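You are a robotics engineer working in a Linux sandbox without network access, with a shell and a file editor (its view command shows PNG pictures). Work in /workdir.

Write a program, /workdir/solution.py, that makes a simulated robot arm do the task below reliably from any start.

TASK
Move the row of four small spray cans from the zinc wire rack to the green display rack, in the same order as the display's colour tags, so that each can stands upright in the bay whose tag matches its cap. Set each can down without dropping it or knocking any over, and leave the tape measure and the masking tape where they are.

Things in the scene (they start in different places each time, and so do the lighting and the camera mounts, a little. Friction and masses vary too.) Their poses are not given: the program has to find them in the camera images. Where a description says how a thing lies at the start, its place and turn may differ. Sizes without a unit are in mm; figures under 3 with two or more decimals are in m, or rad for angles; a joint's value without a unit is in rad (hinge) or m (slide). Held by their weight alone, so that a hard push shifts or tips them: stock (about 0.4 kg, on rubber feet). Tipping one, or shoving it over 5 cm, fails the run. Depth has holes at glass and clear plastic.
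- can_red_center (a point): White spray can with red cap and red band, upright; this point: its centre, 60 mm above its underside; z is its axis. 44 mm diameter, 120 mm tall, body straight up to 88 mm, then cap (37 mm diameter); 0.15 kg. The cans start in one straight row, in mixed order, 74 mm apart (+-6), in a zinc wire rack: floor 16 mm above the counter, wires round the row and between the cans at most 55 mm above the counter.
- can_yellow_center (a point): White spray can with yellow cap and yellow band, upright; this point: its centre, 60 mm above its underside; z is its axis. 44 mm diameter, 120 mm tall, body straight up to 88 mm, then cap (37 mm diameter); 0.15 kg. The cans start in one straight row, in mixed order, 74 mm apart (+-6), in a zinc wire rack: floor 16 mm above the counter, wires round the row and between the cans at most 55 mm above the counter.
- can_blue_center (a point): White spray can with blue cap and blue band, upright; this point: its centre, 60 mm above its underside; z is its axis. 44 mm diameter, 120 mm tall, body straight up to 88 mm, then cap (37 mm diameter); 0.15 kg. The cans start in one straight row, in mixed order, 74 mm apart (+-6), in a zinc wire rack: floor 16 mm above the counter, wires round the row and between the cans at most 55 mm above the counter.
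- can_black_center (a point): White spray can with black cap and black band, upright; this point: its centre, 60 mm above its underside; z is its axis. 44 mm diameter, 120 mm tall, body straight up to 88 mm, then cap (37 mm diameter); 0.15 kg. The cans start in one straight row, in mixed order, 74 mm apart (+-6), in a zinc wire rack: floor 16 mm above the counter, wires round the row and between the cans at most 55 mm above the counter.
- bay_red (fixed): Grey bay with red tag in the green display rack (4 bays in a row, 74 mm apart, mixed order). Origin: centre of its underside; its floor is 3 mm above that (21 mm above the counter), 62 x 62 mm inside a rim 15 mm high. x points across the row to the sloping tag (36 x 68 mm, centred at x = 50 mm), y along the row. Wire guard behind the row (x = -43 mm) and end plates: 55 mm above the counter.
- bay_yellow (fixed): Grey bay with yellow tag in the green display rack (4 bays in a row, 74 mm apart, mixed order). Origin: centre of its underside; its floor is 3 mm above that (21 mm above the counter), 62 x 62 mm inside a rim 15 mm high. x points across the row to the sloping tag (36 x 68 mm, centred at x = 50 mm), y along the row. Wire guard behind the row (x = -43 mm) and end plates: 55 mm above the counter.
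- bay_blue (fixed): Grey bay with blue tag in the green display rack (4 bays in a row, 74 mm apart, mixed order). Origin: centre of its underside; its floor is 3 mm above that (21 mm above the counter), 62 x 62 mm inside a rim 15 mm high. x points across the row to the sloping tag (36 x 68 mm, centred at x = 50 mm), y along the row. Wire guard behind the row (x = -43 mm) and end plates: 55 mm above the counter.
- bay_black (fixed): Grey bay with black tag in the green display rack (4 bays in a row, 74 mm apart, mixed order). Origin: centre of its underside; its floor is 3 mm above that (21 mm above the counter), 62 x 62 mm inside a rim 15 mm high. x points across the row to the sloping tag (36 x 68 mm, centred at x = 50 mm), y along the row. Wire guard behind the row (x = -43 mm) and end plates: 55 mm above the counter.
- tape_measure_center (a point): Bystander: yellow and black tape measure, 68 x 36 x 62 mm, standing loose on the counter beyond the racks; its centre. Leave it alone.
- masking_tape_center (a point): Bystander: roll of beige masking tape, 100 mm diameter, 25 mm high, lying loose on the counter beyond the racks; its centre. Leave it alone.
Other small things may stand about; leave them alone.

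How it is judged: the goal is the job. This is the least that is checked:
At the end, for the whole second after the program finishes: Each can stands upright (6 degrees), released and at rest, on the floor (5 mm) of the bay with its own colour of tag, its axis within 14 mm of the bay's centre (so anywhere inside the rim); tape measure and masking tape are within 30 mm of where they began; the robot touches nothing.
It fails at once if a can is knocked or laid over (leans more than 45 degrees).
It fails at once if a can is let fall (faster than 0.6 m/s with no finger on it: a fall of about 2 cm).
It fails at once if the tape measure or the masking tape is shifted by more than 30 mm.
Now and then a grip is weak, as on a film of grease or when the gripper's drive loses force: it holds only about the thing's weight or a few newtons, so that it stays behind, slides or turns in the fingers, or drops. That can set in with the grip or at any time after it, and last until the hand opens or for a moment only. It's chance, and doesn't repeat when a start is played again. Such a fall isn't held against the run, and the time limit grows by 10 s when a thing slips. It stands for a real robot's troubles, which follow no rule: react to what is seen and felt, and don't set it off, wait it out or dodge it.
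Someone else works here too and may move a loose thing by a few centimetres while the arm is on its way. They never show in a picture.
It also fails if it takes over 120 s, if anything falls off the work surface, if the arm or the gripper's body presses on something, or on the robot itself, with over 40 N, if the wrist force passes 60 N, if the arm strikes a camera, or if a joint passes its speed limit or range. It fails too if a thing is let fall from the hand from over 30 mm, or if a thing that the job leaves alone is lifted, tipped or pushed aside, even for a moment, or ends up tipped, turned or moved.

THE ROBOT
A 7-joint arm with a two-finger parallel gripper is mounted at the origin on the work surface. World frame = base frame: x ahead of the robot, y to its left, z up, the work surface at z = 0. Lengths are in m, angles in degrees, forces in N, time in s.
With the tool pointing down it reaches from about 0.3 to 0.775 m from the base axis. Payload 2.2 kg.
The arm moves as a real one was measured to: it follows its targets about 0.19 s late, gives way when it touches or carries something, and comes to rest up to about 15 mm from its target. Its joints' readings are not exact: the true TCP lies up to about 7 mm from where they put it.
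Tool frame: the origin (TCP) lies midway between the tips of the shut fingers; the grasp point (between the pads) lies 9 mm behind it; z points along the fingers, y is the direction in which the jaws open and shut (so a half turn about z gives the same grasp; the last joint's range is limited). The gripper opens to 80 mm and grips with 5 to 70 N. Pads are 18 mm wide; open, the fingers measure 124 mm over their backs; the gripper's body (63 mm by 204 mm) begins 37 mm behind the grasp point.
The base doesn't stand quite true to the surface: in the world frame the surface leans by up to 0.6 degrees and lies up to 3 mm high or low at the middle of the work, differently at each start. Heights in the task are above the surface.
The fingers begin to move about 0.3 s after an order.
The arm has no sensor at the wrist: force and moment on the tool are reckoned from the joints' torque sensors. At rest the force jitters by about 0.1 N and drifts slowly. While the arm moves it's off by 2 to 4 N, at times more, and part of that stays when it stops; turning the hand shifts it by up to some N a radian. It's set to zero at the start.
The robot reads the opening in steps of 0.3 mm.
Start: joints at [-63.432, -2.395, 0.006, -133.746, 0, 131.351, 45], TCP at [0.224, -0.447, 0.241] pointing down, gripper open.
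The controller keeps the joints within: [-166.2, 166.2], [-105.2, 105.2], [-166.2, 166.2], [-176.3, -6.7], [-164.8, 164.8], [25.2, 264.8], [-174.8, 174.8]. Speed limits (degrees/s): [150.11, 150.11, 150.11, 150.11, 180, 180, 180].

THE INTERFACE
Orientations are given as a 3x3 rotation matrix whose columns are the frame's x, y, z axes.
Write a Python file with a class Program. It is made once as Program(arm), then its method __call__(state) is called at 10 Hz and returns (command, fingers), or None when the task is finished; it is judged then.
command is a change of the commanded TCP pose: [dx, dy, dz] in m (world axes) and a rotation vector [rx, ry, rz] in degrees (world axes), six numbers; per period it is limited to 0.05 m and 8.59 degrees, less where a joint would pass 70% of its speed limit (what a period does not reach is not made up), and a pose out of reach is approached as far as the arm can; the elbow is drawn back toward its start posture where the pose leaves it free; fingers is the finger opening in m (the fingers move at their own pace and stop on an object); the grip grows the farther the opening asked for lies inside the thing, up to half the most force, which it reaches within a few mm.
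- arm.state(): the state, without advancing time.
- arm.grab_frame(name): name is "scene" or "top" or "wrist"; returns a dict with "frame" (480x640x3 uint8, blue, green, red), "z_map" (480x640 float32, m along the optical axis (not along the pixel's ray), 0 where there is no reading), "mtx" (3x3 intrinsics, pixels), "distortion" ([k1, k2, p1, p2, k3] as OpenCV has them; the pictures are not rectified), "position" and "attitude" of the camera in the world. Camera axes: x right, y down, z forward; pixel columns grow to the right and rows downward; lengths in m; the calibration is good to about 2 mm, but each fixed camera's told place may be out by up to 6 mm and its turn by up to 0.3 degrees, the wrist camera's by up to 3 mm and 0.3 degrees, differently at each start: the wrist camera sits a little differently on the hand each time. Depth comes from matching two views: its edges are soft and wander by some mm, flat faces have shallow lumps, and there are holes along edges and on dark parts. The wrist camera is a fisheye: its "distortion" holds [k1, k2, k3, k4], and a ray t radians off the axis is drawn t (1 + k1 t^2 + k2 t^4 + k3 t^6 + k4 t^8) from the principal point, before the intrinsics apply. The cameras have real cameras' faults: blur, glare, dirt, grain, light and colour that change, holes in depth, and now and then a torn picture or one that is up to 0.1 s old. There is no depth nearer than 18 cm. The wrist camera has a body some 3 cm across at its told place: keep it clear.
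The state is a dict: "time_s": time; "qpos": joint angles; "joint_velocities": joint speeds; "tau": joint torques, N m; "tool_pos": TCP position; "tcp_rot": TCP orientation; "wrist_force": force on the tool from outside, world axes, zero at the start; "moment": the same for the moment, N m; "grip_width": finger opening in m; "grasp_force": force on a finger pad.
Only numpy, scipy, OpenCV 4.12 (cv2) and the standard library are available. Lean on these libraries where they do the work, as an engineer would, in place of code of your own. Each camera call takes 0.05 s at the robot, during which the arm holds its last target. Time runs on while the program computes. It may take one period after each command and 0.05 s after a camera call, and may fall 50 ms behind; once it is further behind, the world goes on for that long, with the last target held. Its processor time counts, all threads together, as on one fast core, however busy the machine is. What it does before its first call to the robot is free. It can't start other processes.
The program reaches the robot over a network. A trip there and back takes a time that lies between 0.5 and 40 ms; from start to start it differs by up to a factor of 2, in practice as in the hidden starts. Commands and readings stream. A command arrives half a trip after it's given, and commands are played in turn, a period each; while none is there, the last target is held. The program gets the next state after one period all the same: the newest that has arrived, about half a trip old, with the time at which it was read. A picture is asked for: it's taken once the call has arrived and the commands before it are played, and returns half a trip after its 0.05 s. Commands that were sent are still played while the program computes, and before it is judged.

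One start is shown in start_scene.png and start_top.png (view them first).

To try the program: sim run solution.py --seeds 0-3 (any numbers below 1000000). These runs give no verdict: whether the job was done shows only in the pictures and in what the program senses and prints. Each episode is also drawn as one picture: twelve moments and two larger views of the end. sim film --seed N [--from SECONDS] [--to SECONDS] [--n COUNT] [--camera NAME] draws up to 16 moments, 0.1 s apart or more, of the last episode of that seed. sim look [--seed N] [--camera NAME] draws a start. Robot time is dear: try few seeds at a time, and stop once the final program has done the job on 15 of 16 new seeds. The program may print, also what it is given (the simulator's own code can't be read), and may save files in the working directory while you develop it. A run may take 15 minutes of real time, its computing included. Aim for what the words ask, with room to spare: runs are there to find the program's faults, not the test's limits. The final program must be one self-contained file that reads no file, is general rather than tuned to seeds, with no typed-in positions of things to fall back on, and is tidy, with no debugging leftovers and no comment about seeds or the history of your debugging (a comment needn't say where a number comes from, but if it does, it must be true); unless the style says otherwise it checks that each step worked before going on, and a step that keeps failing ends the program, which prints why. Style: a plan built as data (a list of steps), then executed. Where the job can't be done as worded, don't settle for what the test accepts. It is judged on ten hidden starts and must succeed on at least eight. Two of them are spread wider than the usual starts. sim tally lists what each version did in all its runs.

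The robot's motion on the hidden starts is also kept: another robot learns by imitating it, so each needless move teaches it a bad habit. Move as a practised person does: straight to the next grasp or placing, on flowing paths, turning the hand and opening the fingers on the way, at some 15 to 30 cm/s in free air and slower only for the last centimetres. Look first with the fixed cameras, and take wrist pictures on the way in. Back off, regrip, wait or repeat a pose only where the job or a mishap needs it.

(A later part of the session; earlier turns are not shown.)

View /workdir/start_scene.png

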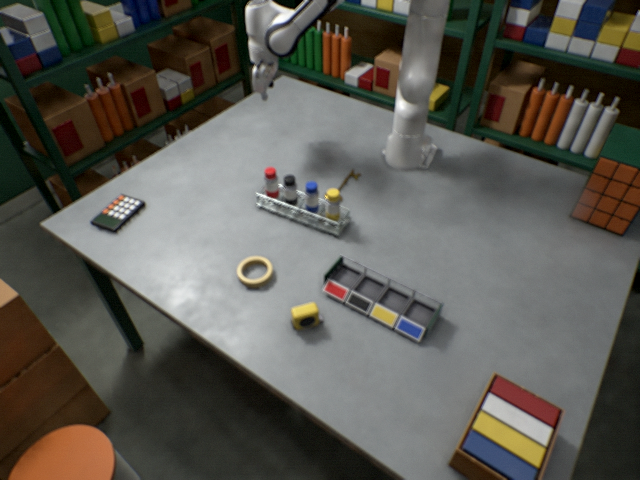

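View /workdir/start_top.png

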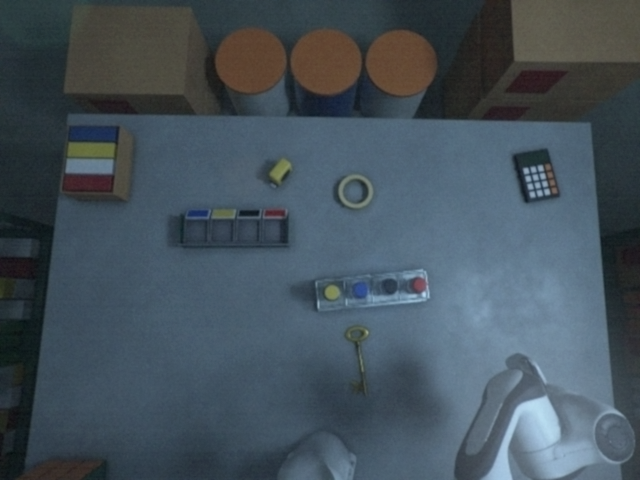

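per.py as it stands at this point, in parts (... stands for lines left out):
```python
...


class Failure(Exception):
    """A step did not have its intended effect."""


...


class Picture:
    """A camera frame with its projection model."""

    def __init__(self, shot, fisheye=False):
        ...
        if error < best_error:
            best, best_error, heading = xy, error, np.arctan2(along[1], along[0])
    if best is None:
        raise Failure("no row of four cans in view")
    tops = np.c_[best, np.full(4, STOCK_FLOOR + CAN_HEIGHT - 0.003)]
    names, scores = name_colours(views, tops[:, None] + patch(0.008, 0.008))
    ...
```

```bash
cd /workdir; cat > solution.py <<'E'
"""Move four spray cans from the wire rack into the display bays whose tags match their caps.

The fixed cameras give the layout and the colours, from which a plan (a list of steps) is built.
On the way in, the wrist camera refines the place of each can and bay by fitting its outline to
the picture. Every step checks its result; a failed step puts recovery steps in front of the plan.
Lengths are in metres, angles in radians. A can's place is the centre of its underside.
"""
import itertools
from collections import Counter, namedtuple

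import cv2
import numpy as np
from scipy.optimize import least_squares, linear_sum_assignment
from scipy.spatial.transform import Rotation, Slerp

cv2.setNumThreads(1)

UP = np.array([0.0, 0.0, 1.0])
COLOURS = ("red", "yellow", "blue", "black")

# Cans; the spans are heights above the underside.
CAN_HEIGHT, CAN_RADIUS, CAP_RADIUS = 0.120, 0.022, 0.0185
CAP_SPAN, BAND_SPAN = (0.094, 0.116), (0.019, 0.048)

# Racks; heights are above the counter.
STOCK_FLOOR, BAY_FLOOR, BAY_RIM, RACK_TOP = 0.016, 0.021, 0.036, 0.055
ROW = (np.arange(4) - 1.5) * 0.074
TAG_CENTRE, TAG_HALF_SIZE, TAG_SLOPE = np.array([0.050, 0.0, 0.025]), (0.015, 0.030), np.radians(35)

# Hand and motion.
GRIP_HEIGHT = 0.079  # fingertips on the straight body, palm clear of the cap
OPEN, SHUT = 0.074, 0.022
PERIOD, PICTURE_TIME = 0.1, 0.07
LAG = np.array([0.2, 0.3, 0.4])  # the pose that is read is about the mean of the targets of these ages
TOP_SPEED, TURN_SPEED, ACCELERATION = 0.32, 1.35, 0.9
SINK_SPEED, SINK_ACCELERATION, TOUCH_SPEED = 0.17, 0.35, 0.025
CLEARANCE, ARCH = 0.03, 0.02
ATTEMPTS = 4

Step = namedtuple("Step", "action colour")


class Failure(Exception):
    """A step did not have its intended effect."""


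# ---------------------------------------------------------------- geometry

def norm(v):
    return np.linalg.norm(v, axis=-1)


def unit(v):
    return v / np.maximum(norm(v), 1e-9)[..., None]


def limited(v, length):
    return unit(v) * min(norm(v), length)


def turn(angle):
    return Rotation.from_euler("z", angle).as_matrix()


def pointing_down(yaw):
    return turn(yaw) @ np.diag([1.0, -1.0, -1.0])


def bearing(v):
    return np.arctan2(v[1], v[0])


def ease(share):
    share = np.clip(share, 0, 1)
    return share * share * (3 - 2 * share)


def ease_time(distance):
    return max(1.5 * distance / TOP_SPEED, np.sqrt(6 * distance / ACCELERATION), PERIOD)


def grid(half_x, half_y, step):
    x, y = (np.arange(-half, half + 1e-6, step) for half in (half_x, half_y))
    return np.stack(np.meshgrid(x, y, 0.0), -1).reshape(-1, 3)


def fit_plane(points):
    """The dominant, nearly level plane as z = plane @ (x, y, 1), and which points lie on it."""
    basis = np.c_[points[:, :2], np.ones(len(points))]
    plane = np.median(points[:, 2]) * UP
    for band in (0.012, 0.006, 0.004):
        flat = np.abs(points[:, 2] - basis @ plane) < band
        plane = np.linalg.lstsq(basis[flat], points[flat, 2], rcond=None)[0]
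    return plane, flat


def can_outline(place, axis, eye):
    """Points on the edges of cap and band as seen from eye, with outward and tangent directions."""
    sight = eye - place
    sight = sight - (sight @ axis)[..., None] * axis
    facing = unit(sight)[..., None, :]
    graze = np.arccos(np.minimum(CAP_RADIUS / norm(sight), 1))[..., None]
    arc, side = np.linspace(-0.8, 0.8, 9), np.linspace(*CAP_SPAN, 7)[1:5]
    angles = np.concatenate([np.pi + (np.pi - graze) * np.linspace(-1, 1, 18),
                             graze * np.r_[-np.ones(4), np.ones(4), arc, arc, arc]], -1)[..., None]
    heights = np.r_[np.full(18, CAP_SPAN[1]), side, side, np.repeat([CAP_SPAN[0], *BAND_SPAN], 9)][:, None]
    radial = np.cos(angles) * facing + np.sin(angles) * np.cross(axis, facing)
    points = place[..., None, :] + np.where(heights < CAP_SPAN[0], CAN_RADIUS, CAP_RADIUS) * radial + heights * axis
    outward = np.where(heights == BAND_SPAN[1], -radial, radial)
    return points, outward, np.where(np.isin(heights, side), axis, np.cross(axis, radial))


def tag_outline(place, heading):
    """The same for the coloured field of the tag of a bay whose place on the counter is given."""
    frame = turn(heading)
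    sides = np.array([frame @ [np.cos(TAG_SLOPE), 0, -np.sin(TAG_SLOPE)], frame[:, 1]])
    outward = np.repeat([[1, 0], [-1, 0], [0, 1], [0, -1]], 10, axis=0)
    tangent = outward[:, ::-1]
    square = outward + np.tile(np.linspace(-0.8, 0.8, 10), 4)[:, None] * tangent
    return place[..., None, :] + frame @ TAG_CENTRE + (square * TAG_HALF_SIZE) @ sides, outward @ sides, tangent @ sides


# ---------------------------------------------------------------- cameras

def likeness(bgr):
    """How red, yellow, blue and black a white-balanced colour is (the counter is 1, 1, 1)."""
    b, g, r = np.moveaxis(bgr, -1, 0)
    top = bgr.max(-1, keepdims=True)
    chroma = np.stack([r - np.maximum(g, b), np.minimum(r, g) - b, b - (r + g) / 2], -1) / (top + 0.2)
    black = 0.5 * np.clip(1 - top, 0, 1) - chroma.max(-1, keepdims=True).clip(0)
    return np.concatenate([chroma, black], -1)


class Picture:
    """A camera frame with its projection model."""
    lens = cv2

    def __init__(self, shot):
        self.image, self.depth = shot["frame"], shot["z_map"]
        self.mtx, self.distortion, self.eye, self.attitude = (
            np.asarray(shot[key], float) for key in ("mtx", "distortion", "position", "attitude"))
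        self.grey = np.ones(3)

    def project(self, points):
        local = ((points - self.eye) @ self.attitude).reshape(-1, 1, 3)
        local[..., 2] = np.maximum(local[..., 2], 1e-3)
        pixels = self.lens.projectPoints(local, np.zeros(3), np.zeros(3), self.mtx, self.distortion)[0]
        return pixels.reshape(points.shape[:-1] + (2,))

    def cloud(self, stride):
        """World points and colours of the pixels that have depth."""
        rows, cols = (index * stride for index in np.nonzero(self.depth[::stride, ::stride] > 0))
        if not len(rows):
            return np.zeros((0, 3)), np.zeros((0, 3))
        rays = self.lens.undistortPoints(np.c_[cols, rows][:, None].astype(float), self.mtx, self.distortion)[:, 0]
        local = np.c_[rays, np.ones(len(rays))] * self.depth[rows, cols, None]
        return self.eye + local @ self.attitude.T, self.image[rows, cols]

    def sample(self, pixels):
        """White-balanced colours at the pixels."""
        where = pixels.reshape(-1, pixels.shape[-2], 2).astype(np.float32)
        return cv2.remap(self.image, where, None, cv2.INTER_LINEAR).reshape(pixels.shape[:-1] + (3,)) / self.grey


class Overview(Picture):
    """A fixed camera's picture, with a map of heights above the counter within the arm's reach."""
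    CELL, CORNER, SHAPE = 0.004, np.array([0.10, -0.76]), (200, 380)

    def __init__(self, shot, stride=1):
        super().__init__(shot)
        points, colours = self.cloud(stride)
        cells = np.rint((points[:, :2] - self.CORNER) / self.CELL).astype(int)
        keep = (points[:, 2] > -0.03) & np.all((cells >= 0) & (cells < self.SHAPE), axis=1)
        points, colours, cells = points[keep], colours[keep], cells[keep]
        self.plane, flat = fit_plane(points[::7])
        self.grey = np.median(colours[::7][flat], axis=0)
        heights = points[:, 2] - self.counter(points)
        order = np.argsort(heights)
        self.heights = np.full(self.SHAPE, -1, np.float32)
        self.heights[tuple(cells[order].T)] = heights[order]

    def counter(self, points):
        return points[..., :2] @ self.plane[:2] + self.plane[2]

    def layer(self, low, high):
        mask = ((self.heights > low) & (self.heights < high)).astype(np.uint8)
        return cv2.morphologyEx(mask, cv2.MORPH_CLOSE, np.ones((3, 3), np.uint8))

    def blobs(self, mask):
        """The x, y of the cells of each connected patch of a mask."""
        count, labels, stats, _ = cv2.connectedComponentsWithStats(mask)
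        return [self.CORNER + np.argwhere(labels == label) * self.CELL
                for label in range(1, count) if stats[label, cv2.CC_STAT_AREA] > 15]

    def likeness(self, points):
        """Mean colour scores of patches of points given as x, y and height above the counter."""
        return likeness(self.sample(self.project(points + self.counter(points)[..., None] * UP))).mean(-2)


class Closeup(Picture):
    """A wrist picture, turned about the TCP so that the counter in it has its known slope."""
    lens = cv2.fisheye

    def __init__(self, shot, tcp, slope):
        super().__init__(shot)
        self.image = cv2.GaussianBlur(self.image, (0, 0), 1.0)
        self.grey = np.median(self.image[:340:8, ::8].reshape(-1, 3), axis=0).clip(1)
        self.plane = None
        points, _ = self.cloud(8)
        points = points[(norm((points - tcp)[:, :2]) < 0.35) & (np.abs(points[:, 2]) < 0.03)]
        if len(points) > 300:
            plane, flat = fit_plane(points)
            level = Rotation.from_rotvec(np.cross(np.r_[-plane[:2], 1], np.r_[-slope, 1])).as_matrix()
            self.eye, self.attitude = tcp + level @ (self.eye - tcp), level @ self.attitude
            middle = tcp + level @ (points[flat].mean(0) - tcp)
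            self.plane = np.r_[slope, middle[2] - slope @ middle[:2]]

    def on_counter(self, place):
        return np.r_[place[:2], self.plane @ np.r_[place[:2], 1]]

    @staticmethod
    def visible(pixels):
        """Inside the frame and above the palm, which fills its lower edge."""
        return np.all((pixels > 12) & (pixels < (628, 445)), -1)

    def tint(self, pixels, colour):
        bgr = self.sample(pixels)
        chroma = likeness(bgr)[..., :3].clip(0)
        if colour == "black":
            return -0.4 * np.log(bgr.max(-1) + 0.1) - chroma.max(-1)
        return chroma[..., COLOURS.index(colour)]

    def contrast(self, colour, outlines):
        """For each outline, about the share of its length that has the colour inside and not outside."""
        points, outward, _ = outlines
        inner, outer = (self.project((points + side * 0.002 * outward)[:, ::2]) for side in (-1, 1))
        return np.mean(np.tanh((self.tint(inner, colour) - self.tint(outer, colour)) / 0.1) * self.visible(outer), 1)

    def fit(self, colour, outline, start, spread):
        """Fit the parameters of an outline to the colour's edges; also gives the share of it that was found."""
        x = start
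        for reach in (10, 5):
            points, outward, tangent = outline(x)
            pixels = self.project(points)
            normals = unit(self.project(points + 1e-4 * tangent) - pixels)[:, ::-1] * [1, -1]
            normals *= np.sign(np.sum(normals * (self.project(points + 1e-4 * outward) - pixels), 1, keepdims=True))
            offsets = np.arange(-reach - 2, reach + 2.1, 0.5)
            profiles = self.tint(pixels[:, None] + offsets[:, None] * normals[:, None], colour)
            drops = profiles[:, :-8] - profiles[:, 8:]
            edges = pixels + offsets[4:-4][drops.argmax(1), None] * normals
            usable = (drops.max(1) > 0.04) & self.visible(pixels)

            def misfit(trial):
                return np.sum((self.project(outline(trial)[0]) - edges) * normals, 1)[usable]

            x = least_squares(lambda trial: np.r_[np.arctan(misfit(trial) / reach * 3) * reach / 3, (trial - start) / spread],
                              x, x_scale=spread, max_nfev=6).x
        return x, np.sum(np.abs(misfit(x)) < 2.5) / len(pixels)

    def locate(self, colour, outline, guess, radius, height_spread):
        """Search around a guess for the place of an outline, then fit it."""
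        places = guess + grid(radius, radius, 0.003)
        start = places[np.argmax(self.contrast(colour, outline(places)))]
        return self.fit(colour, outline, start, np.array([0.01, 0.01, height_spread]))


# ---------------------------------------------------------------- layout

def name_colours(views, patches):
    """Give each of four patches of points a different colour; also returns the total score."""
    scores = np.mean([view.likeness(patches) for view in views], axis=0)
    rows, cols = linear_sum_assignment(scores, maximize=True)
    return [COLOURS[col] for col in cols], scores[rows, cols].sum()


def find_stock(views):
    """The cans of the row, as colour -> x, y, height above the counter, and the row's heading."""
    top = views[0]
    caps = [blob.mean(0) for blob in top.blobs(top.layer(0.115, 0.165)) if np.ptp(blob, axis=0).max() < 0.065]
    rows = []
    for four in map(np.array, itertools.combinations(caps, 4)):
        along = np.linalg.svd(four - four.mean(0))[2][0]
        four = four[np.argsort(four @ along)]
        rows.append((norm(four - four.mean(0) - np.outer(ROW, along)).max(), four, bearing(along)))
    error, four, heading = min(rows, key=lambda row: row[0], default=(np.inf, None, None))
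    if error > 0.025:
        raise Failure("no row of four cans in view")
    tops = np.c_[four, np.full(4, STOCK_FLOOR + CAP_SPAN[1])]
    names, score = name_colours(views, tops[:, None] + grid(0.008, 0.008, 0.004))
    if score < 0.5:
        raise Failure("the caps' colours are unclear")
    return {name: np.r_[xy, STOCK_FLOOR] for name, xy in zip(names, four)}, heading


def find_display(views):
    """The bays' floors, as colour -> x, y, height above the counter, and the heading towards the tags."""
    top = views[0]
    raised = top.layer(0.012, 0.06) - 2 * cv2.dilate(top.layer(0.08, 0.165), np.ones((7, 7))).astype(np.float32)

    def match(angle, step):
        """Best place for the rack's raised footprint, with bare counter round it."""
        x, y = np.mgrid[-48:49:step, -48:49:step] * top.CELL
        outside = np.maximum(np.abs(x * np.cos(angle) + y * np.sin(angle)) - 0.058,
                             np.abs(y * np.cos(angle) - x * np.sin(angle)) - 0.155)
        shape = np.clip(-outside / top.CELL, -1, 1) * (outside < 0.02)
        scores = cv2.filter2D(raised[::step, ::step], -1, shape / shape.clip(0).sum(), borderType=cv2.BORDER_CONSTANT)
        _, best, _, cell = cv2.minMaxLoc(scores)
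        return best, angle, np.r_[top.CORNER + np.array(cell[::-1]) * step * top.CELL, 0]

    rough = max(match(angle, 2) for angle in np.radians(np.arange(-90, 90, 6)))[1]
    fit, angle, middle = max(match(rough + angle, 1) for angle in np.radians(np.arange(-4, 5)))
    options = []
    for heading in (angle, angle + np.pi):
        bays = middle + np.c_[np.full(4, -0.011), ROW, np.zeros(4)] @ turn(heading).T
        tags = bays[:, None] + (TAG_CENTRE + grid(0.006, 0.021, 0.003)) @ turn(heading).T
        options.append((*name_colours(views, tags), bays, heading))
    names, score, bays, heading = max(options, key=lambda option: option[1])
    if fit < 0.5 or score < 0.5:
        raise Failure("no display rack in view")
    return dict(zip(names, bays + BAY_FLOOR * UP)), heading


# ---------------------------------------------------------------- motion

class Goal:
    """Where a move is to end; pictures taken on the way revise it."""

    def __init__(self, position, rotation, gate):
        self.position, self.rotation = position, rotation
        self.gate = gate  # the hand must be lined up before it comes closer than this height
        self.sightings = 0
        self.confirmed = False

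    def revise(self, position):
        self.confirmed = self.sightings > 0 and norm((position - self.position)[:2]) < 0.006
        self.position = 0.7 * position + 0.3 * self.position if self.confirmed else position
        self.sightings += 1


class Hand:
    """Turns wanted poses into commands. Its moves are generators that yield one command a period."""

    def __init__(self, state):
        self.state = state
        self.position, self.rotation = self.tcp.copy(), self.attitude.copy()
        self.sent = self.position.copy(), self.rotation
        self.trim = np.zeros(3)  # added to the wanted position, against friction and sag
        self.fingers = OPEN
        self.history = [np.r_[self.time - 1, self.position]]

    tcp = property(lambda self: np.asarray(self.state["tool_pos"]))
    attitude = property(lambda self: np.asarray(self.state["tcp_rot"]))
    time = property(lambda self: self.state["time_s"])
    width = property(lambda self: self.state["grip_width"])
    push = property(lambda self: self.state["wrist_force"][2])

    def command(self, gain=0.0):
        """The command for the wanted pose; gain is the share of the tracking error taken into the trim."""
        self.history = self.history[-8:] + [np.r_[self.time, self.position]]
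        times, *track = np.transpose(self.history)
        due = np.array([np.interp(self.time - LAG, times, values).mean() for values in track])
        self.trim = np.clip(self.trim + gain * (due - self.tcp), -0.015, 0.015)
        shift = limited(self.position + self.trim - self.sent[0], 0.049)
        twist = limited(Rotation.from_matrix(self.rotation @ self.sent[1].T).as_rotvec(), np.radians(8.4))
        self.sent = self.sent[0] + shift, Rotation.from_rotvec(twist).as_matrix() @ self.sent[1]
        return np.r_[shift, np.degrees(twist)], self.fingers

    def rise(self, height):
        """Straight up to a height."""
        start = self.position[2]
        rise = max(height - start, 0)
        for clock in np.arange(PERIOD, ease_time(rise) + LAG[1], PERIOD):
            self.position[2] = start + rise * ease(clock / ease_time(rise))
            yield self.command()

    def fly(self, goal, lowest, look):
        """Up, across and down to a goal in one arch.

        lowest(xy) is the least height of the TCP on the way. look() is called on the way in to revise the goal.
        """
        start, end = self.position.copy(), goal.position.copy()
        turns = Rotation.from_matrix([self.rotation, goal.rotation])
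        across = (end - start)[:2]
        duration = max(ease_time(norm(across)), 1.5 * (turns[1] * turns[0].inv()).magnitude() / TURN_SPEED)
        times = np.linspace(0, duration, 100)
        path = start[:2] + ease(times / duration)[:, None] * across
        floor = lowest(path)
        top = max(floor.max() + ARCH, start[2])
        climb = ease_time(top - start[2])
        shares = np.linspace(0, 1, 50)
        cleared = np.interp(floor, start[2] + (top - start[2]) * ease(shares), shares * climb)
        set_off = np.max((cleared - times)[norm(path - start[:2]) > 0.003], initial=0)
        sink_at = np.max(set_off + times - np.sqrt(2 * (top - floor) / SINK_ACCELERATION), initial=climb)
        arrival = set_off + duration

        clock, speed, period, waited, shift = 0.0, 0.0, PERIOD, 0.0, np.zeros(2)
        while True:
            left = self.position[2] - goal.position[2]
            due = clock > arrival - 0.35 and (self.tcp[2] - goal.position[2] > goal.gate + 0.005 or not goal.confirmed)
            if due and period == PERIOD:
                look()
                period = PERIOD + PICTURE_TIME
            else:
                period = PERIOD
            clock += period
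            share = ease((clock - set_off) / duration)
            shift += limited((goal.position - end)[:2] - shift, 0.1 * period)
            self.position[:2] = start[:2] + share * across + shift
            self.rotation = Slerp([0, 1], turns)(share).as_matrix()
            if clock <= sink_at:
                self.position[2] = start[2] + (top - start[2]) * ease(clock / climb)
            else:
                left = self.position[2] - goal.position[2]
                lined_up = goal.confirmed and norm((self.tcp - goal.position)[:2]) < 0.006
                room = max(left if lined_up or left < goal.gate - 0.01 else left - goal.gate, 0)
                speed = min(speed + SINK_ACCELERATION * period, SINK_SPEED, np.sqrt(SINK_ACCELERATION * room), room / period)
                self.position[2] -= speed * period
                waited += period * (room < 0.001)
                if left < 0.004:
                    return
                if waited > 2.0:
                    raise Failure("could not line up" if goal.confirmed else "not seen by the wrist camera")
            if clock < arrival:
                self.trim += 0.2 * (0.003 * np.r_[unit(across), 0] - self.trim)
            yield self.command(np.array([0.25, 0.25, 0.0]) * (clock > arrival + LAG[1]))

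    def touch_down(self, lowest):
        """Lower gently until what is held stands on something, then stop pressing."""
        pushes, heights = [self.push], [self.tcp[2]]
        while self.position[2] > lowest:
            self.position[2] -= TOUCH_SPEED * PERIOD
            yield self.command(np.array([0.15, 0.15, 0.0]))
            pushes.append(self.push)
            heights.append(self.tcp[2])
            load = self.push - np.min(pushes)
            stalled = len(heights) > 4 and heights[-3] - heights[-1] < 0.001
            if load > 12 or stalled and load > 4:
                self.position[2] = self.tcp[2] - self.trim[2]
                return
        raise Failure("felt nothing under the can")


# ---------------------------------------------------------------- the job

class Program:
    TRANSFER = ("reach", "grip", "carry", "set_down", "release")

    def __init__(self, arm):
        self.arm = arm
        self.hand = None
        self.cans, self.bays = {}, {}  # colour -> x, y, height above the counter
        self.row_yaw = self.bay_yaw = self.tag_heading = 0.0
        self.plane = None  # the counter
        self.goal = None
        self.held = None  # the held can's underside in the tool frame, and its swing between the pads
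        self.grip_width = 0.0
        self.commands = self.execute([Step("survey", None)])

    def __call__(self, state):
        self.hand = self.hand or Hand(state)
        self.hand.state = state
        return next(self.commands, None)

    def execute(self, plan):
        failures = Counter()
        self.plan = plan
        while self.plan:
            step = self.plan.pop(0)
            try:
                yield from getattr(self, step.action)(step.colour)
            except Failure as failure:
                print(f"{step.action} {step.colour or ''}: {failure}")
                return

    # -------- helpers

    def world(self, place):
        """From x, y and height above the counter to the world frame."""
        return place + (self.plane @ np.r_[place[:2], 1]) * UP

    def closeup(self):
        picture = Closeup(self.arm.grab_frame("wrist"), self.hand.tcp, self.plane[:2])
        if picture.plane is not None:
            self.plane = 0.4 * self.plane + 0.6 * picture.plane
        else:
            picture.plane = self.plane
        return picture

    def headroom(self, path, colour):
        """World height that clears the racks and the other cans along a path."""
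        heights = np.full(len(path), RACK_TOP)
        for other, place in self.cans.items():
            if other != colour:
                near = norm(path - place[:2]) < 2 * CAN_RADIUS + 0.017
                heights[near] = np.maximum(heights[near], place[2] + CAN_HEIGHT)
        return heights + CLEARANCE + path @ self.plane[:2] + self.plane[2]

    def choose_yaws(self, row_heading):
        """Hand yaws with the jaws across each row: the least turning that keeps the last joint in range."""
        joints, yaw = np.radians(self.hand.state["qpos"]), bearing(self.hand.attitude[:, 0])

        def options(heading, places):
            first = np.array([bearing(place) for place in places.values()])
            return [option for option in heading + np.pi * np.arange(-3, 4)
                    if np.abs(joints[6] + first - joints[0] - option + yaw).max() < np.radians(160)]

        return min(itertools.product(options(row_heading, self.cans), options(self.tag_heading + np.pi / 2, self.bays)),
                   key=lambda pair: abs(pair[0] - yaw) + 7 * abs(pair[1] - pair[0]))

    def measure_hold(self, picture, colour):
        """Update how the can sits in the fingers; returns the share of its outline that was found."""
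        frame = picture.attitude @ self.mount[1].T
        tcp = picture.eye - frame @ self.mount[0]

        def outline(held):
            return can_outline(tcp + held[..., :3] @ frame.T, frame @ [np.sin(held[3]), 0, -np.cos(held[3])], picture.eye)

        held, found = picture.fit(colour, outline, self.held, np.array([0.002, 0.003, 0.0005, 0.015]))
        if found > 0.25:
            self.held = held
        return found

    def holding(self, move):
        """Pass on a move's commands for as long as the can is in the fingers."""
        for command in move:
            yield command
            if self.hand.width < 0.031:
                raise Failure("the can slipped out of the fingers")

    # -------- steps

    def survey(self, _):
        views = [Overview(self.arm.grab_frame("top")), Overview(self.arm.grab_frame("scene"), stride=3)]
        self.cans, row_heading = find_stock(views)
        self.bays, self.tag_heading = find_display(views)
        self.plane = views[0].plane
        wrist = Picture(self.arm.grab_frame("wrist"))
        self.mount = self.hand.attitude.T @ (wrist.eye - self.hand.tcp), self.hand.attitude.T @ wrist.attitude
        self.row_yaw, self.bay_yaw = self.choose_yaws(row_heading)
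        display = np.mean(list(self.bays.values()), axis=0)
        order = sorted(COLOURS, key=lambda colour: norm(self.cans[colour] - display))
        self.plan += [Step(action, colour) for colour in order for action in self.TRANSFER] + [Step("withdraw", None)]
        yield self.hand.command()

    def reach(self, colour):
        """Bring the open fingers down round the can."""
        goal = self.goal = Goal(self.world(self.cans[colour]) + GRIP_HEIGHT * UP, pointing_down(self.row_yaw),
                                gate=CAN_HEIGHT - GRIP_HEIGHT + 0.02)

        def look():
            picture = self.closeup()
            guess = picture.on_counter(goal.position) + self.cans[colour][2] * UP
            place, found = picture.locate(colour, lambda at: can_outline(at, UP, picture.eye), guess, 0.06, 0.001)
            if found > 0.45:
                goal.revise(self.world(np.r_[place[:2], self.cans[colour][2] + GRIP_HEIGHT]))

        self.hand.fingers = OPEN
        view_height = goal.position[2] + goal.gate + 0.035
        clear = self.world(self.cans[colour])[2] + CAN_HEIGHT + 0.02
        yield from self.hand.fly(goal, lambda path: np.where(norm(path - path[-1]) < 0.05, view_height, clear), look)

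    def grip(self, colour):
        hand = self.hand
        hand.fingers, hand.position = SHUT, self.goal.position.copy()
        for _ in range(20):
            yield hand.command(0.15 * (hand.width > 0.055))
            if hand.width < 0.047 and hand.state["grasp_force"] > 2:
                break
        if not 0.034 < hand.width < 0.047:
            raise Failure("the fingers did not close on the can")
        self.grip_width = hand.width
        offset = hand.attitude.T @ (self.goal.position - GRIP_HEIGHT * UP - hand.tcp)
        self.held = np.array([offset[0], 0, offset[2], hand.attitude[2, 0]])

    def carry(self, colour):
        """Lift the can out and bring it down into its bay, to just above the floor."""
        hand, rotation = self.hand, pointing_down(self.bay_yaw)
        gap = 0.004 * UP
        goal = self.goal = Goal(self.world(self.bays[colour]) + gap - rotation @ self.held[:3], rotation,
                                gate=BAY_RIM - BAY_FLOOR + 0.008)

        def look():
            picture = self.closeup()
            self.measure_hold(picture, colour)
            place, found = picture.locate(colour, lambda at: tag_outline(at, self.tag_heading),
                                          picture.on_counter(self.bays[colour]), 0.033, 0.0002)
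            if found > 0.55:
                self.bays[colour][:2] = place[:2]
                goal.revise(self.world(self.bays[colour]) + gap - hand.attitude @ self.held[:3])

        yield from self.holding(hand.fly(goal, lambda path: self.headroom(path, colour) + self.held[2], look))

    def set_down(self, colour):
        yield from self.holding(self.hand.touch_down(self.goal.position[2] - 0.04))
        if self.hand.tcp[2] - self.held[2] - self.world(self.bays[colour])[2] > 0.008:
            raise Failure("the can came down on the rim")

    def release(self, colour):
        hand = self.hand
        hand.fingers = OPEN
        for _ in range(20):
            yield hand.command()
            if hand.width > 0.045:
                self.cans[colour] = self.bays[colour].copy()
                return
        raise Failure("the fingers did not open")

    def withdraw(self, _):
        yield from self.hand.rise(0.2)
E
cat > rec.py <<'E'

import pickle as _p
np.set_printoptions(precision=1,suppress=True,linewidth=200)
_LOG=[];_SH=[];_FIT=[]
_fit=Closeup.fit
def _f(s,c,o,st,sp):
    x,q=_fit(s,c,o,st,sp);_FIT.append((len(_SH)-1,c,x.copy(),q,s.project(o(x)[0]),None if s.plane is None else s.plane.copy()));return x,q
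Closeup.fit=_f
class _Arm:
    def __init__(s,a): s.a=a
    def state(s): return s.a.state()
    def grab_frame(s,n):
        f=s.a.grab_frame(n);g=dict(f);g['frame']=cv2.imencode('.jpg',f['frame'],[1,97])[1]
        g['z_map']=cv2.imencode('.png',(f['z_map'].clip(0,6)*1e4).astype(np.uint16)[::2,::2] if n=='wrist' else (f['z_map'].clip(0,6)*1e4).astype(np.uint16))[1]
        _SH.append((n,s.p.cur,s.p.hand.state,g));return f
_P=Program
class Program(_P):
    def __init__(s,arm):
        a=_Arm(arm);a.p=s;s.cur=None;super().__init__(a)
        for n,m in vars(_P).items():
            if callable(m) and m.__code__.co_flags&0x20 and n not in('execute','holding'):
                def w(*a,n=n,m=m):
                    s.cur=(n,a[0] if a else None);return m(s,*a)
                setattr(s,n,w)
    def __call__(s,st):
        r=None
        try:
            r=super().__call__(st)
            r=s.inject(r)
            return r
        finally:
            h=s.hand;_LOG.append((s.cur,st,h.position.copy(),h.trim.copy(),None if s.goal is None else s.goal.position.copy(),None if s.held is None else s.held.copy(),s.plane))
            if r is None or len(_LOG)%100==0:
                tag='%.5f'%_SH[0][3]['position'][0];_p.dump((_LOG,_SH,_FIT),open('data/r_%s.pkl'%tag,'wb'))
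                if r is None or len(_LOG)==100: print('TAG',tag)
    def inject(s,r): return r
E
cat > go.sh <<'E'
cat solution.py rec.py $2 > dev.py; sim run dev.py --seeds $1 > out.txt; grep -v -e TAG -e 'printed:' -e drawn out.txt; grep drawn out.txt | tail -1
awk '/^seed/{s=$2+0} /TAG/{system("mv data/r_"$2".pkl data/r"s".pkl 2>/dev/null")}' out.txt
E
cat > an.py <<'E'
import pickle,sys,numpy as np,cv2
np.set_printoptions(precision=1,suppress=True,linewidth=200)
mode=sys.argv[1]
def load(s): return pickle.load(open(f'data/r{s}.pkl','rb'))
if mode=='sum':
  for s in sys.argv[2:]:
    L,S,F=load(s);print('seed',s)
    for a,b in zip(L,L[1:]):
        if a[0]!=b[0] and a[0] and a[0][0] in('grip','set_down'):
            st=b[1];ph=('reach' if a[0][0]=='grip' else 'carry',a[0][1])
            q=[f for f in F if S[f[0]][1]==ph]
            print('  %-8s %-6s %.1f'%(*a[0],st['time_s']),(st['tool_pos']-a[4])*1e3,'w%.1f f%.0f'%(st['grip_width']*1e3,st['grasp_force']),None if b[5] is None else b[5]*[1e3,1e3,1e3,57.3],[int(f[3]*100) for f in q if len(f[2])==3],[int(f[3]*100) for f in q if len(f[2])==4])
if mode=='log':
    L,S,F=load(sys.argv[2]);t0,t1=map(float,sys.argv[3:5])
    for c,st,p,tr,g,h,pl in L:
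        if t0<=st['time_s']<=t1:
            print(c and c[0],'%.2f'%st['time_s'],p*1e3,st['tool_pos']*1e3,tr*1e3,'F',st['wrist_force'],'%.1f %.0f'%(st['grip_width']*1e3,st['grasp_force']))
            for f in F:
                if S[f[0]][2]['time_s']==st['time_s']: print('        shot',f[0],f[2]*1e3,'%.2f'%f[3])
if mode=='pic':
    ims=[]
    for a in sys.argv[2:]:
        s,ks=a.split(':');L,S,F=load(s)
        if ks[0].isdigit(): ks=map(int,ks.split(','))
        else: ks=[[k for k,x in enumerate(S) if x[1]==tuple(ks.split(','))][-1]]
        for k in ks:
            im=cv2.imdecode(S[k][3]['frame'],1)
            for f in F:
                if f[0]==k:
                    for p in f[4]: cv2.circle(im,tuple(np.round(p).astype(int).tolist()),2,(0,255,0),1)
            cv2.putText(im,f'{s}:{k} {S[k][1]} {S[k][2]["time_s"]:.1f}',(5,25),0,.7,(0,0,255),2);ims.append(im)
    while len(ims)%3: ims.append(ims[0]*0)
    cv2.imwrite('pics/w.png',np.vstack([np.hstack(ims[i:i+3]) for i in range(0,len(ims),3)]))
E
bash go.sh 1-2; python3 an.py sum 1 2; python3 an.py log 1 0 14
```

```text
seed 1: ran (43.93 s, 0.07 s of it while the program computed)
  peaks (forces smoothed over 0.04 s; joint_speed as a share of its limit): {'wrist_N': 7.74, 'joint_speed': 0.28}
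seed 2: ran (38.32 s, 0.06 s of it while the program computed)
  peaks (forces smoothed over 0.04 s; joint_speed as a share of its limit): {'wrist_N': 10.07, 'joint_speed': 0.27}
2 run
seed 2 drawn, picture: /workdir/pics/film_12_2.png
seed 1
  grip     blue   5.1 [ 0.9 -0.8 -0.8] w43.2 f35 [-0.2  0.  78.3  0.5] [60, 88, 96] []
  set_down blue   9.2 [ 1.4 -0.6 -4.1] w43.2 f35 [-0.7 -3.1 76.9  0.5] [75, 100, 100] [49, 50, 52]
  grip     black  14.5 [ 1.7 -0.1 -0.1] w43.2 f35 [-0.2  0.  78.9 -0.2] [79, 79, 83] []
  set_down black  19.4 [ 2.  -0.6 -4.9] w43.2 f35 [ 0.4 -3.2 79.4 -0.7] [72, 72, 100, 100] [60, 49, 58, 54]
  grip     red    25.3 [ 1.7 -0.1 -0.9] w43.2 f35 [-0.8  0.  78.1  0.3] [79, 94, 90] []
  set_down red    29.8 [ 1.9 -0.7 -4.7] w43.2 f35 [-1.2 -3.2 77.7  0.1] [75, 100, 100] [60, 52, 54]
  grip     yellow 35.4 [ 2.3 -0.6  0.1] w43.2 f35 [-1.   0.  79.1  0.6] [71, 66, 96] []
  set_down yellow 41.2 [ 2.9  0.5 -3.3] w43.2 f35 [-2.4 -3.1 78.3  0.9] [100, 100, 100, 100] [60, 56, 56, 54]
seed 2
  grip     blue   5.5 [ 1.9 -0.8 -1.4] w43.2 f35 [-1.6  0.  77.6  0.4] [69, 92, 83] []
  set_down blue   9.2 [ 1.6 -0.3 -3.5] w43.2 f35 [-1.   0.1 76.2 -0.8] [97, 100, 100] [43, 45, 45]
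  grip     red    13.4 [-0.  -0.7  0.7] w43.2 f35 [-0.7  0.  79.7  0. ] [75, 90, 94] []
  set_down red    17.1 [ 1.8  0.3 -3.9] w43.2 f35 [ 0.2 -0.4 79.  -1. ] [100, 77, 100] [64, 66, 66]
  grip     black  22.0 [ 2.1  0.5 -1.4] w43.2 f35 [-0.2  0.  77.7  0.3] [35, 64, 79] []
  set_down black  25.5 [2.3 0.6 3.3] w42.9 f35 [-0.  -0.1 77.3 -0.9] [90, 77, 100] [37, 39, 35]
  grip     yellow 30.5 [ 1.4  0.3 -1.4] w43.2 f35 [-0.8  0.  77.6  0.6] [66, 90, 92] []
  set_down yellow 35.5 [ 3.1  0.3 -2.8] w43.2 f35 [-0.3  0.4 76.1  0.1] [100, 100, 100, 100] [39, 41, 45, 43]
survey 0.00 [ 223.1 -446.1  239.7] [ 223.1 -446.1  239.7] [0. 0. 0.] F [0. 0. 0.] 80.4 0
reach 0.39 [ 224.4 -444.9  239.7] [ 223.1 -446.1  239.7] [0.4 0.4 0. ] F [-0.1  0.  -0.1] 80.4 0
reach 0.49 [ 228.2 -441.5  239.7] [ 223.1 -446.1  239.8] [0.8 0.7 0. ] F [-0.  -0.1 -0.2] 80.4 0
reach 0.59 [ 234.2 -436.1  239.7] [ 223.2 -446.1  239.7] [1.1 1.  0. ] F [-0.4 -0.2 -0. ] 80.4 0
reach 0.69 [ 242.2 -428.8  239.7] [ 224.2 -445.4  239.6] [1.3 1.2 0. ] F [-0.7 -0.1 -0.9] 76.6 0
reach 0.79 [ 252.1 -419.8  239.7] [ 227.7 -442.8  238.9] [1.5 1.4 0. ] F [-0.6  1.2  0.4] 74.4 0
reach 0.89 [ 263.6 -409.4  239.7] [ 234.2 -438.3  237.8] [1.6 1.5 0. ] F [0.7 1.4 0.5] 74.1 0
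reach 0.99 [ 276.6 -397.6  239.7] [ 243.3 -431.7  236.4] [1.8 1.6 0. ] F [ 1.2  2.2 -0.2] 74.1 0
reach 1.09 [ 290.8 -384.7  239.7] [ 254.2 -423.4  235.2] [1.8 1.7 0. ] F [ 0.9  0.6 -0.3] 74.1 0
reach 1.19 [ 306.  -370.9  239.7] [ 266.4 -413.2  234.6] [1.9 1.7 0. ] F [0.5 1.5 0.5] 74.1 0
reach 1.29 [ 322.  -356.4  239.7] [ 279.8 -401.5  234.6] [2.  1.8 0. ] F [0.8 2.5 1.5] 74.1 0
reach 1.39 [ 338.7 -341.2  239.7] [ 294.1 -388.5  234.9] [2.  1.8 0. ] F [1.6 1.6 1.2] 74.1 0
reach 1.49 [ 355.8 -325.7  239.7] [ 309.3 -374.4  235.4] [2.1 1.9 0. ] F [1.6 2.5 0.3] 74.1 0
reach 1.59 [ 373.1 -310.   239.7] [ 325.2 -359.5  235.7] [2.1 1.9 0. ] F [ 2.6  4.1 -1.6] 74.1 0
reach 1.69 [ 390.4 -294.3  239.7] [ 341.5 -344.   235.9] [2.1 1.9 0. ] F [3.2 4.4 1.2] 74.1 0
reach 1.79 [ 407.5 -278.8  239.7] [ 357.4 -327.4  235.8] [2.1 1.9 0. ] F [ 0.2  6.2 -0.6] 74.1 0
reach 1.89 [ 424.2 -263.6  239.7] [ 372.6 -310.   235.8] [2.2 2.  0. ] F [ 2.   4.2 -0. ] 74.1 0
reach 1.99 [ 440.3 -249.   239.7] [ 387.6 -292.7  236.7] [2.2 2.  0. ] F [1.5 6.3 0.9] 74.1 0
reach 2.09 [ 455.7 -235.1  239.7] [ 402.9 -276.1  238.6] [2.2 2.  0. ] F [ 2.3  6.6 -0.8] 74.1 0
reach 2.19 [ 470.  -222.1  239.7] [ 418.7 -260.4  240.1] [2.2 2.  0. ] F [ 3.1  7.8 -1. ] 74.1 0
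reach 2.29 [ 483.1 -210.2  239.7] [ 434.4 -245.6  240.8] [2.2 2.  0. ] F [ 1.9  9.5 -0.4] 74.1 0
reach 2.39 [ 494.8 -199.6  236.2] [ 449.8 -231.6  240.7] [2.2 2.  0. ] F [2.6 8.2 0.6] 74.1 0
reach 2.49 [ 504.8 -190.5  229.2] [ 464.5 -218.5  240.2] [2.2 2.  0. ] F [-0.5  9.6 -0.7] 74.1 0
reach 2.59 [ 513.1 -183.   218.7] [ 478.  -206.4  239.3] [2.2 2.  0. ] F [-0.4 10.  -0.9] 74.1 0
reach 2.69 [ 521.3 -183.2  193.5] [ 489.5 -195.3  236.6] [2.2 2.  0. ] F [0.5 9.6 1.5] 74.1 0
        shot 3 [ 523.9 -180.9   19.8] 0.60
reach 2.88 [ 523.6 -181.1  182. ] [ 504.1 -179.8  224.9] [2.2 2.  0. ] F [-0.1 10.2  0. ] 74.1 0
reach 2.98 [ 524.4 -181.8  166.2] [ 509.2 -177.1  216.3] [2.2 2.  0. ] F [-1.   9.5  1.5] 74.1 0
        shot 4 [ 524.7 -182.2   17.2] 0.89
reach 3.16 [ 524.4 -181.8  160.7] [ 516.2 -175.9  190. ] [2.2 2.  0. ] F [ 0.1  7.1 -0.9] 74.1 0
reach 3.26 [ 523.8 -182.2  158.6] [ 518.2 -175.5  178.5] [3.7 0.5 0. ] F [-0.6  8.9  0.1] 74.1 0
        shot 5 [ 523.5 -182.4   20.4] 0.96
reach 3.44 [ 523.8 -182.2  158.6] [ 519.8 -176.   162.3] [ 4.8 -1.   0. ] F [-2.1  8.5  0.8] 74.1 0
reach 3.54 [ 523.8 -182.2  158.6] [ 520.2 -176.3  158.5] [ 5.7 -2.4  0. ] F [ 0.4 10.9 -2.5] 74.1 0
reach 3.64 [ 523.8 -182.2  155.1] [ 521.  -177.7  157.7] [ 6.4 -3.6  0. ] F [-0.3  9.2 -1.3] 74.1 0
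reach 3.74 [ 523.8 -182.2  148.1] [ 522.2 -179.6  158.4] [ 6.8 -4.2  0. ] F [-1.1 10.7 -1.5] 74.1 0
reach 3.84 [ 523.8 -182.2  137.6] [ 523.2 -181.3  158.7] [ 7.  -4.5  0. ] F [-2.5 11.  -1. ] 74.1 0
reach 3.94 [ 523.8 -182.2  125.7] [ 523.7 -182.5  156.9] [ 7.  -4.4  0. ] F [-0.5  9.8  2.2] 74.1 0
reach 4.04 [ 523.8 -182.2  115.8] [ 524.2 -183.1  151.7] [ 6.9 -4.2  0. ] F [-1.5 10.4 -0.1] 74.1 0
reach 4.14 [ 523.8 -182.2  107.8] [ 524.9 -183.4  142.8] [ 6.6 -3.9  0. ] F [-1.8 10.7  1. ] 74.1 0
reach 4.24 [ 523.8 -182.2  101.8] [ 525.3 -183.2  131.4] [ 6.2 -3.6  0. ] F [-1.   9.8  1. ] 74.1 0
reach 4.34 [ 523.8 -182.2   98. ] [ 525.3 -183.   119.7] [ 5.8 -3.4  0. ] F [-3.5 10.1 -1.5] 74.1 0
grip 4.44 [ 523.8 -182.2   97.6] [ 525.1 -182.7  109.8] [ 5.7 -3.4 -0.2] F [-0.6  8.2 -0. ] 74.1 0
grip 4.54 [ 523.8 -182.2   97.6] [ 524.8 -182.5  102.7] [ 5.5 -3.3 -0.2] F [-1.7  9.5 -0.9] 74.1 0
grip 4.64 [ 523.8 -182.2   97.6] [ 524.6 -182.3   98.4] [ 5.4 -3.3 -0.1] F [-1.8  8.1  1.6] 74.1 0
grip 4.74 [ 523.8 -182.2   97.6] [ 524.5 -182.4   97. ] [ 5.3 -3.3 -0. ] F [-1.3 10.  -0.2] 74.1 0
grip 4.84 [ 523.8 -182.2   97.6] [ 524.6 -182.5   96.9] [ 5.1 -3.3  0.1] F [-0.8  9.9  1.5] 70.1 0
grip 4.94 [ 523.8 -182.2   97.6] [ 524.6 -182.7   96.9] [ 5.  -3.2  0.2] F [-0.7  9.2  1.5] 60.6 0
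grip 5.04 [ 523.8 -182.2   97.6] [ 524.5 -182.8   96.8] [ 5.  -3.2  0.2] F [-1.   9.4  1.8] 50.9 0
carry 5.14 [ 523.8 -182.2  101.7] [ 524.7 -183.1   96.8] [ 4.1 -1.9  0.1] F [-0.6 10.3  3.2] 43.2 35
carry 5.24 [ 523.8 -182.2  112.5] [ 524.7 -183.1   96.8] [ 3.3 -1.   0.1] F [-1.7 11.2  3.9] 43.2 35
carry 5.34 [ 523.8 -182.2  127.6] [ 524.9 -183.    96.8] [ 2.6 -0.2  0.1] F [-1.6 10.8  3.2] 43.2 35
carry 5.44 [ 523.8 -182.2  144.8] [ 525.3 -182.9   97.4] [2.2 0.5 0.1] F [-2.1  8.7  0.8] 43.2 35
carry 5.54 [ 523.9 -180.4  161.7] [ 527.  -183.1  101.8] [1.8 1.  0.1] F [ 0.4  8.9 -3. ] 43.2 35
carry 5.64 [ 524.3 -173.2  176. ] [ 528.4 -183.6  112.1] [1.4 1.4 0. ] F [-1.6  9.  -3.3] 43.2 35
carry 5.74 [ 524.9 -161.1  185.4] [ 529.  -183.6  127.9] [1.2 1.7 0. ] F [-1.6  8.  -1.1] 43.2 35
carry 5.84 [ 525.8 -144.7  187.9] [ 529.3 -181.9  146.5] [1. 2. 0.] F [-2.4  8.4 -0.7] 43.2 35
carry 5.94 [ 526.8 -124.5  187.9] [ 530.1 -176.4  163.9] [0.8 2.2 0. ] F [-1.8  7.1 -0.9] 43.2 35
carry 6.04 [ 528.1 -101.   187.9] [ 532.  -166.2  177. ] [0.7 2.3 0. ] F [-0.   8.2 -0.5] 43.2 35
carry 6.14 [529.4 -74.8 187.9] [ 533.6 -150.7  182.9] [0.6 2.5 0. ] F [-2.6  8.1 -1.2] 43.2 35
carry 6.24 [530.9 -46.4 187.9] [ 534.4 -130.   183.1] [0.5 2.6 0. ] F [-2.   8.   0.3] 43.2 35
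carry 6.34 [532.5 -16.3 187.9] [ 534.9 -105.1  181.1] [0.4 2.7 0. ] F [-2.6  6.7 -2.6] 43.2 35
carry 6.44 [534.2  14.9 187.9] [535.9 -77.4 179.6] [0.4 2.7 0. ] F [-1.   8.9  0.4] 43.2 35
carry 6.54 [535.9  46.8 187.9] [537.1 -47.8 179.2] [0.3 2.8 0. ] F [-1.1 10.4 -2.1] 43.2 35
carry 6.64 [537.6  78.7 187.9] [538.4 -16.8 179.6] [0.3 2.8 0. ] F [-1.6 10.  -0.9] 43.2 35
carry 6.74 [539.2 110.1 187.9] [538.5  15.3 180. ] [0.3 2.9 0. ] F [-1.6  7.7 -0.2] 43.2 35
carry 6.84 [540.8 140.5 187.9] [536.9  47.7 180.5] [0.2 2.9 0. ] F [-1.3  9.2 -4. ] 43.2 35
carry 6.94 [542.3 169.4 187.9] [535.   79.8 182.3] [0.2 2.9 0. ] F [-2.1  9.7  0.1] 43.2 35
carry 7.04 [543.8 196.2 187.9] [534.3 111.  184.9] [0.2 2.9 0. ] F [-1.5  9.  -1.8] 43.2 35
carry 7.14 [545.  220.4 187.9] [534.5 140.9 186.6] [0.2 2.9 0. ] F [-2.9  9.2 -1.3] 43.2 35
carry 7.24 [546.1 241.4 187.9] [535.1 169.1 187.2] [0.2 3.  0. ] F [-4.2  9.1 -2.1] 43.2 35
carry 7.34 [547.1 258.7 184.4] [536.1 195.2 187.1] [0.2 3.  0. ] F [-1.7  9.  -0.6] 43.2 35
carry 7.44 [559.5 266.9 168.3] [537.3 218.9 186.6] [0.2 3.  0. ] F [-4.7 10.2 -2.6] 43.2 35
        shot 6 [-0.9 -2.7 77.8  5.1] 0.49
        shot 6 [557.5 272.6   3.7] 0.75
carry 7.62 [559.7 271.7 156.7] [539.3 253.9 184. ] [0.2 3.  0. ] F [-0.8  8.9 -1.8] 43.2 35
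carry 7.72 [560.2 270.  140. ] [541.5 263.5 180.3] [0.2 3.  0. ] F [-2.4  8.8  1. ] 43.2 35
        shot 7 [-0.8 -3.2 77.4  6.6] 0.51
        shot 7 [557.4 270.    3.4] 1.00
carry 7.90 [560.2 270.  133.9] [549.  269.3 163.8] [0.2 3.  0. ] F [-3.1  9.4 -1.1] 43.2 35
carry 8.00 [560.9 270.4 128.7] [551.  269.5 152.9] [2.4 3.2 0. ] F [-2.2  9.5 -0.7] 43.2 35
        shot 8 [-0.7 -3.1 76.9  8.4] 0.53
        shot 8 [556.5 270.8   3.5] 1.00
carry 8.18 [560.9 270.4 128.7] [552.3 267.9 133.8] [4.5 3.8 0. ] F [-2.7  8.  -1. ] 43.2 35
carry 8.28 [560.9 270.4 128.7] [552.8 267.9 128.6] [6.4 4.3 0. ] F [-4.2  7.7  0. ] 43.2 35
carry 8.38 [560.9 270.4 128.7] [554.6 268.3 126.4] [8.  4.9 0. ] F [-3.4  9.5 -0.4] 43.2 35
carry 8.48 [560.9 270.4 125.2] [557.2 268.9 126.2] [8.9 5.2 0. ] F [-2.8  9.3  0.2] 43.2 35
carry 8.58 [560.9 270.4 118.2] [559.8 269.6 126.6] [9.1 5.4 0. ] F [-3.6  8.8 -1.6] 43.2 35
carry 8.68 [560.9 270.4 111.6] [561.8 270.  126.6] [8.9 5.5 0. ] F [-3.4  8.5 -0.7] 43.2 35
carry 8.78 [560.9 270.4 107. ] [562.6 270.  124.5] [8.5 5.6 0. ] F [-2.8 11.4 -0.5] 43.2 35
set_down 8.88 [560.9 270.4 103.2] [562.8 270.  119.5] [8.2 5.7 0. ] F [-3.   8.9  0. ] 43.2 35
set_down 8.98 [560.9 270.4 100.7] [562.6 269.9 112.8] [7.9 5.7 0. ] F [-2.5 10.1 -1.7] 43.2 35
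set_down 9.08 [560.9 270.4  98.2] [562.3 269.9 106.3] [7.7 5.8 0. ] F [-0.6  7.5 -0.8] 43.2 35
release 9.18 [560.9 270.4 101.6] [562.2 269.8 101.6] [7.7 5.8 0. ] F [-6.2  5.2 17.6] 43.2 35
release 9.28 [560.9 270.4 101.6] [563.  269.5 101.7] [7.7 5.8 0. ] F [-4.2 10.4  2.2] 43.2 35
release 9.38 [560.9 270.4 101.6] [563.2 269.9 101.8] [7.7 5.8 0. ] F [-4.4  9.8  1.1] 43.2 35
release 9.48 [560.9 270.4 101.6] [563.2 270.3 101.9] [7.7 5.8 0. ] F [-2.9  8.5  1. ] 43.2 35
reach 9.58 [560.9 270.4 105.8] [563.4 270.4 101.9] [6.1 4.1 0. ] F [-3.1 10.   0.7] 47.2 0
reach 9.68 [560.9 270.4 116.8] [563.4 270.5 101.8] [4.8 2.6 0. ] F [-2.1  9.8  1.2] 56.3 0
reach 9.78 [560.9 270.4 132.7] [563.5 270.6 101.7] [3.8 1.5 0. ] F [-3.6  9.6  1.5] 66.4 0
reach 9.88 [560.6 268.4 151.3] [564.1 270.7 102.6] [2.9 0.6 0. ] F [-4.3  9.5 -1.1] 72.9 0
reach 9.98 [559.8 261.6 170.6] [566.1 271.  107.8] [ 2.3 -0.1  0. ] F [-3.5  8.9 -2.4] 73.8 0
reach 10.08 [558.5 250.4 188.5] [568.5 270.8 119.5] [ 1.8 -0.7  0. ] F [-1.1  9.  -1. ] 74.1 0
reach 10.18 [556.8 235.3 202.8] [569.7 268.5 137. ] [ 1.3 -1.1  0. ] F [-1.2 10.7 -1.3] 74.1 0
reach 10.28 [554.6 216.6 211.5] [570.9 263.4 158.2] [ 1.  -1.5  0. ] F [-2.5 10.5 -0.1] 74.1 0
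reach 10.38 [552.1 194.7 213.1] [571.1 254.1 179. ] [ 0.7 -1.8  0. ] F [-3.9 11.5  0.9] 74.1 0
reach 10.48 [549.2 170.2 213.1] [569.8 239.9 195.8] [ 0.5 -2.   0. ] F [-2.  11.1  3.3] 74.1 0
reach 10.58 [546.1 143.4 213.1] [567.9 220.7 206.4] [ 0.3 -2.2  0. ] F [-2.1 11.7  0.3] 74.1 0
reach 10.68 [542.8 114.7 213.1] [564.7 197.  210.1] [ 0.2 -2.4  0. ] F [-3.   9.6  0.5] 74.1 0
reach 10.78 [539.3  84.6 213.1] [560.4 170.2 209.7] [ 0.1 -2.5  0. ] F [ 0.7 10.9  0.2] 74.1 0
reach 10.88 [535.7  53.6 213.1] [555.9 141.7 208.3] [ 0.  -2.6  0. ] F [-0.7  9.1 -1. ] 74.1 0
reach 10.98 [532.   21.9 213.1] [552.  112.  207.5] [-0.1 -2.7  0. ] F [-2.4  9.7 -0.3] 74.1 0
reach 11.08 [528.4  -9.8 213.1] [548.1  81.1 207.4] [-0.1 -2.7  0. ] F [-3.3 10.1 -0.2] 74.1 0
reach 11.18 [524.7 -41.3 213.1] [543.8  49.3 207.7] [-0.2 -2.8  0. ] F [-2.1 10.8 -0.5] 74.1 0
reach 11.28 [521.1 -72.  213.1] [539.1  17.1 208.2] [-0.2 -2.8  0. ] F [-1.3  8.  -0.3] 74.1 0
reach 11.38 [ 517.7 -101.6  213.1] [534.3 -15.2 208.6] [-0.2 -2.9  0. ] F [-0.9 11.2  1.9] 74.1 0
reach 11.48 [ 514.5 -129.7  213.1] [529.4 -46.9 209.1] [-0.3 -2.9  0. ] F [-2.3 10.1 -0.1] 74.1 0
reach 11.58 [ 511.4 -155.7  213.1] [524.6 -77.6 209.4] [-0.3 -2.9  0. ] F [-0.6 11.1  0.6] 74.1 0
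reach 11.68 [ 508.7 -179.3  213.1] [ 519.5 -106.9  209.6] [-0.3 -2.9  0. ] F [-2.6  8.3  0. ] 74.1 0
reach 11.78 [ 506.3 -200.1  213.1] [ 513.4 -134.1  209.9] [-0.3 -2.9  0. ] F [-1.6  8.3  0.9] 74.1 0
reach 11.88 [ 504.3 -217.5  213.1] [ 507.1 -158.8  210.7] [-0.3 -2.9  0. ] F [-0.3 10.8 -0.2] 74.1 0
reach 11.98 [ 502.7 -231.3  209.6] [ 502.1 -181.2  212.4] [-0.3 -2.9  0. ] F [-2.5  8.5 -0.4] 74.1 0
reach 12.08 [ 500.6 -256.1  193.6] [ 498.8 -201.   213.8] [-0.3 -3.   0. ] F [-2.5  9.3 -0.2] 74.1 0
        shot 9 [ 500.4 -257.8   21.6] 0.79
reach 12.26 [ 500.4 -257.8  182.6] [ 495.3 -227.5  212.6] [-0.3 -3.   0. ] F [-1.9  7.2  0.3] 74.1 0
reach 12.36 [ 501.  -256.1  167.3] [ 494.2 -236.8  208.8] [-0.3 -3.   0. ] F [-1.8 10.1  1. ] 74.1 0
        shot 10 [ 501.3 -255.4   21.2] 0.79
reach 12.54 [ 501.  -256.1  162. ] [ 492.  -255.4  190.7] [-0.3 -3.   0. ] F [-1.9  8.  -1. ] 74.1 0
reach 12.64 [ 501.  -255.7  159.8] [ 491.7 -259.3  180.6] [ 2.  -2.3  0. ] F [-2.5 10.   1.4] 74.1 0
        shot 11 [ 501.1 -255.5   18.8] 0.83
reach 12.82 [ 501.  -255.7  159.8] [ 493.9 -258.   164.4] [ 3.7 -1.8  0. ] F [0.1 8.9 0.3] 74.1 0
reach 12.93 [ 501.  -255.7  159.8] [ 494.8 -256.6  160. ] [ 5.3 -1.6  0. ] F [-1.2  9.  -0.5] 74.1 0
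reach 13.03 [ 501.  -255.7  156.3] [ 496.1 -255.5  158.7] [ 6.5 -1.6  0. ] F [-1.9  7.7  1.5] 74.1 0
reach 13.12 [ 501.  -255.7  149.3] [ 497.9 -255.   159.2] [ 7.3 -1.8  0. ] F [-1.7  8.2 -0.1] 74.1 0
reach 13.22 [ 501.  -255.7  138.8] [ 499.5 -254.9  159.7] [ 7.7 -2.   0. ] F [-2.5  9.3  0.6] 74.1 0
reach 13.32 [ 501.  -255.7  126.9] [ 500.6 -254.9  158.1] [ 7.8 -2.2  0. ] F [-0.3  9.9  0.7] 74.1 0
reach 13.43 [ 501.  -255.7  117. ] [ 501.3 -255.1  152.9] [ 7.7 -2.3  0. ] F [-0.3  9.6  0.9] 74.1 0
reach 13.53 [ 501.  -255.7  109. ] [ 501.9 -255.6  144. ] [ 7.5 -2.4  0. ] F [ 0.1  8.8 -0.4] 74.1 0
reach 13.62 [ 501.  -255.7  103. ] [ 502.2 -256.   132.5] [ 7.2 -2.3  0. ] F [-1.   9.3 -1. ] 74.1 0
reach 13.72 [ 501.  -255.7   99.2] [ 502.1 -256.1  120.8] [ 7.  -2.2  0. ] F [-2.3 10.5 -1.7] 74.1 0
grip 13.82 [ 501.  -255.7   98.8] [ 501.7 -256.1  110.8] [ 6.9 -2.1 -0.2] F [-0.9 11.  -1.1] 74.1 0
grip 13.93 [ 501.  -255.7   98.8] [ 501.4 -256.1  103.6] [ 6.8 -2.  -0.2] F [-1.7  9.3 -2. ] 74.1 0
```

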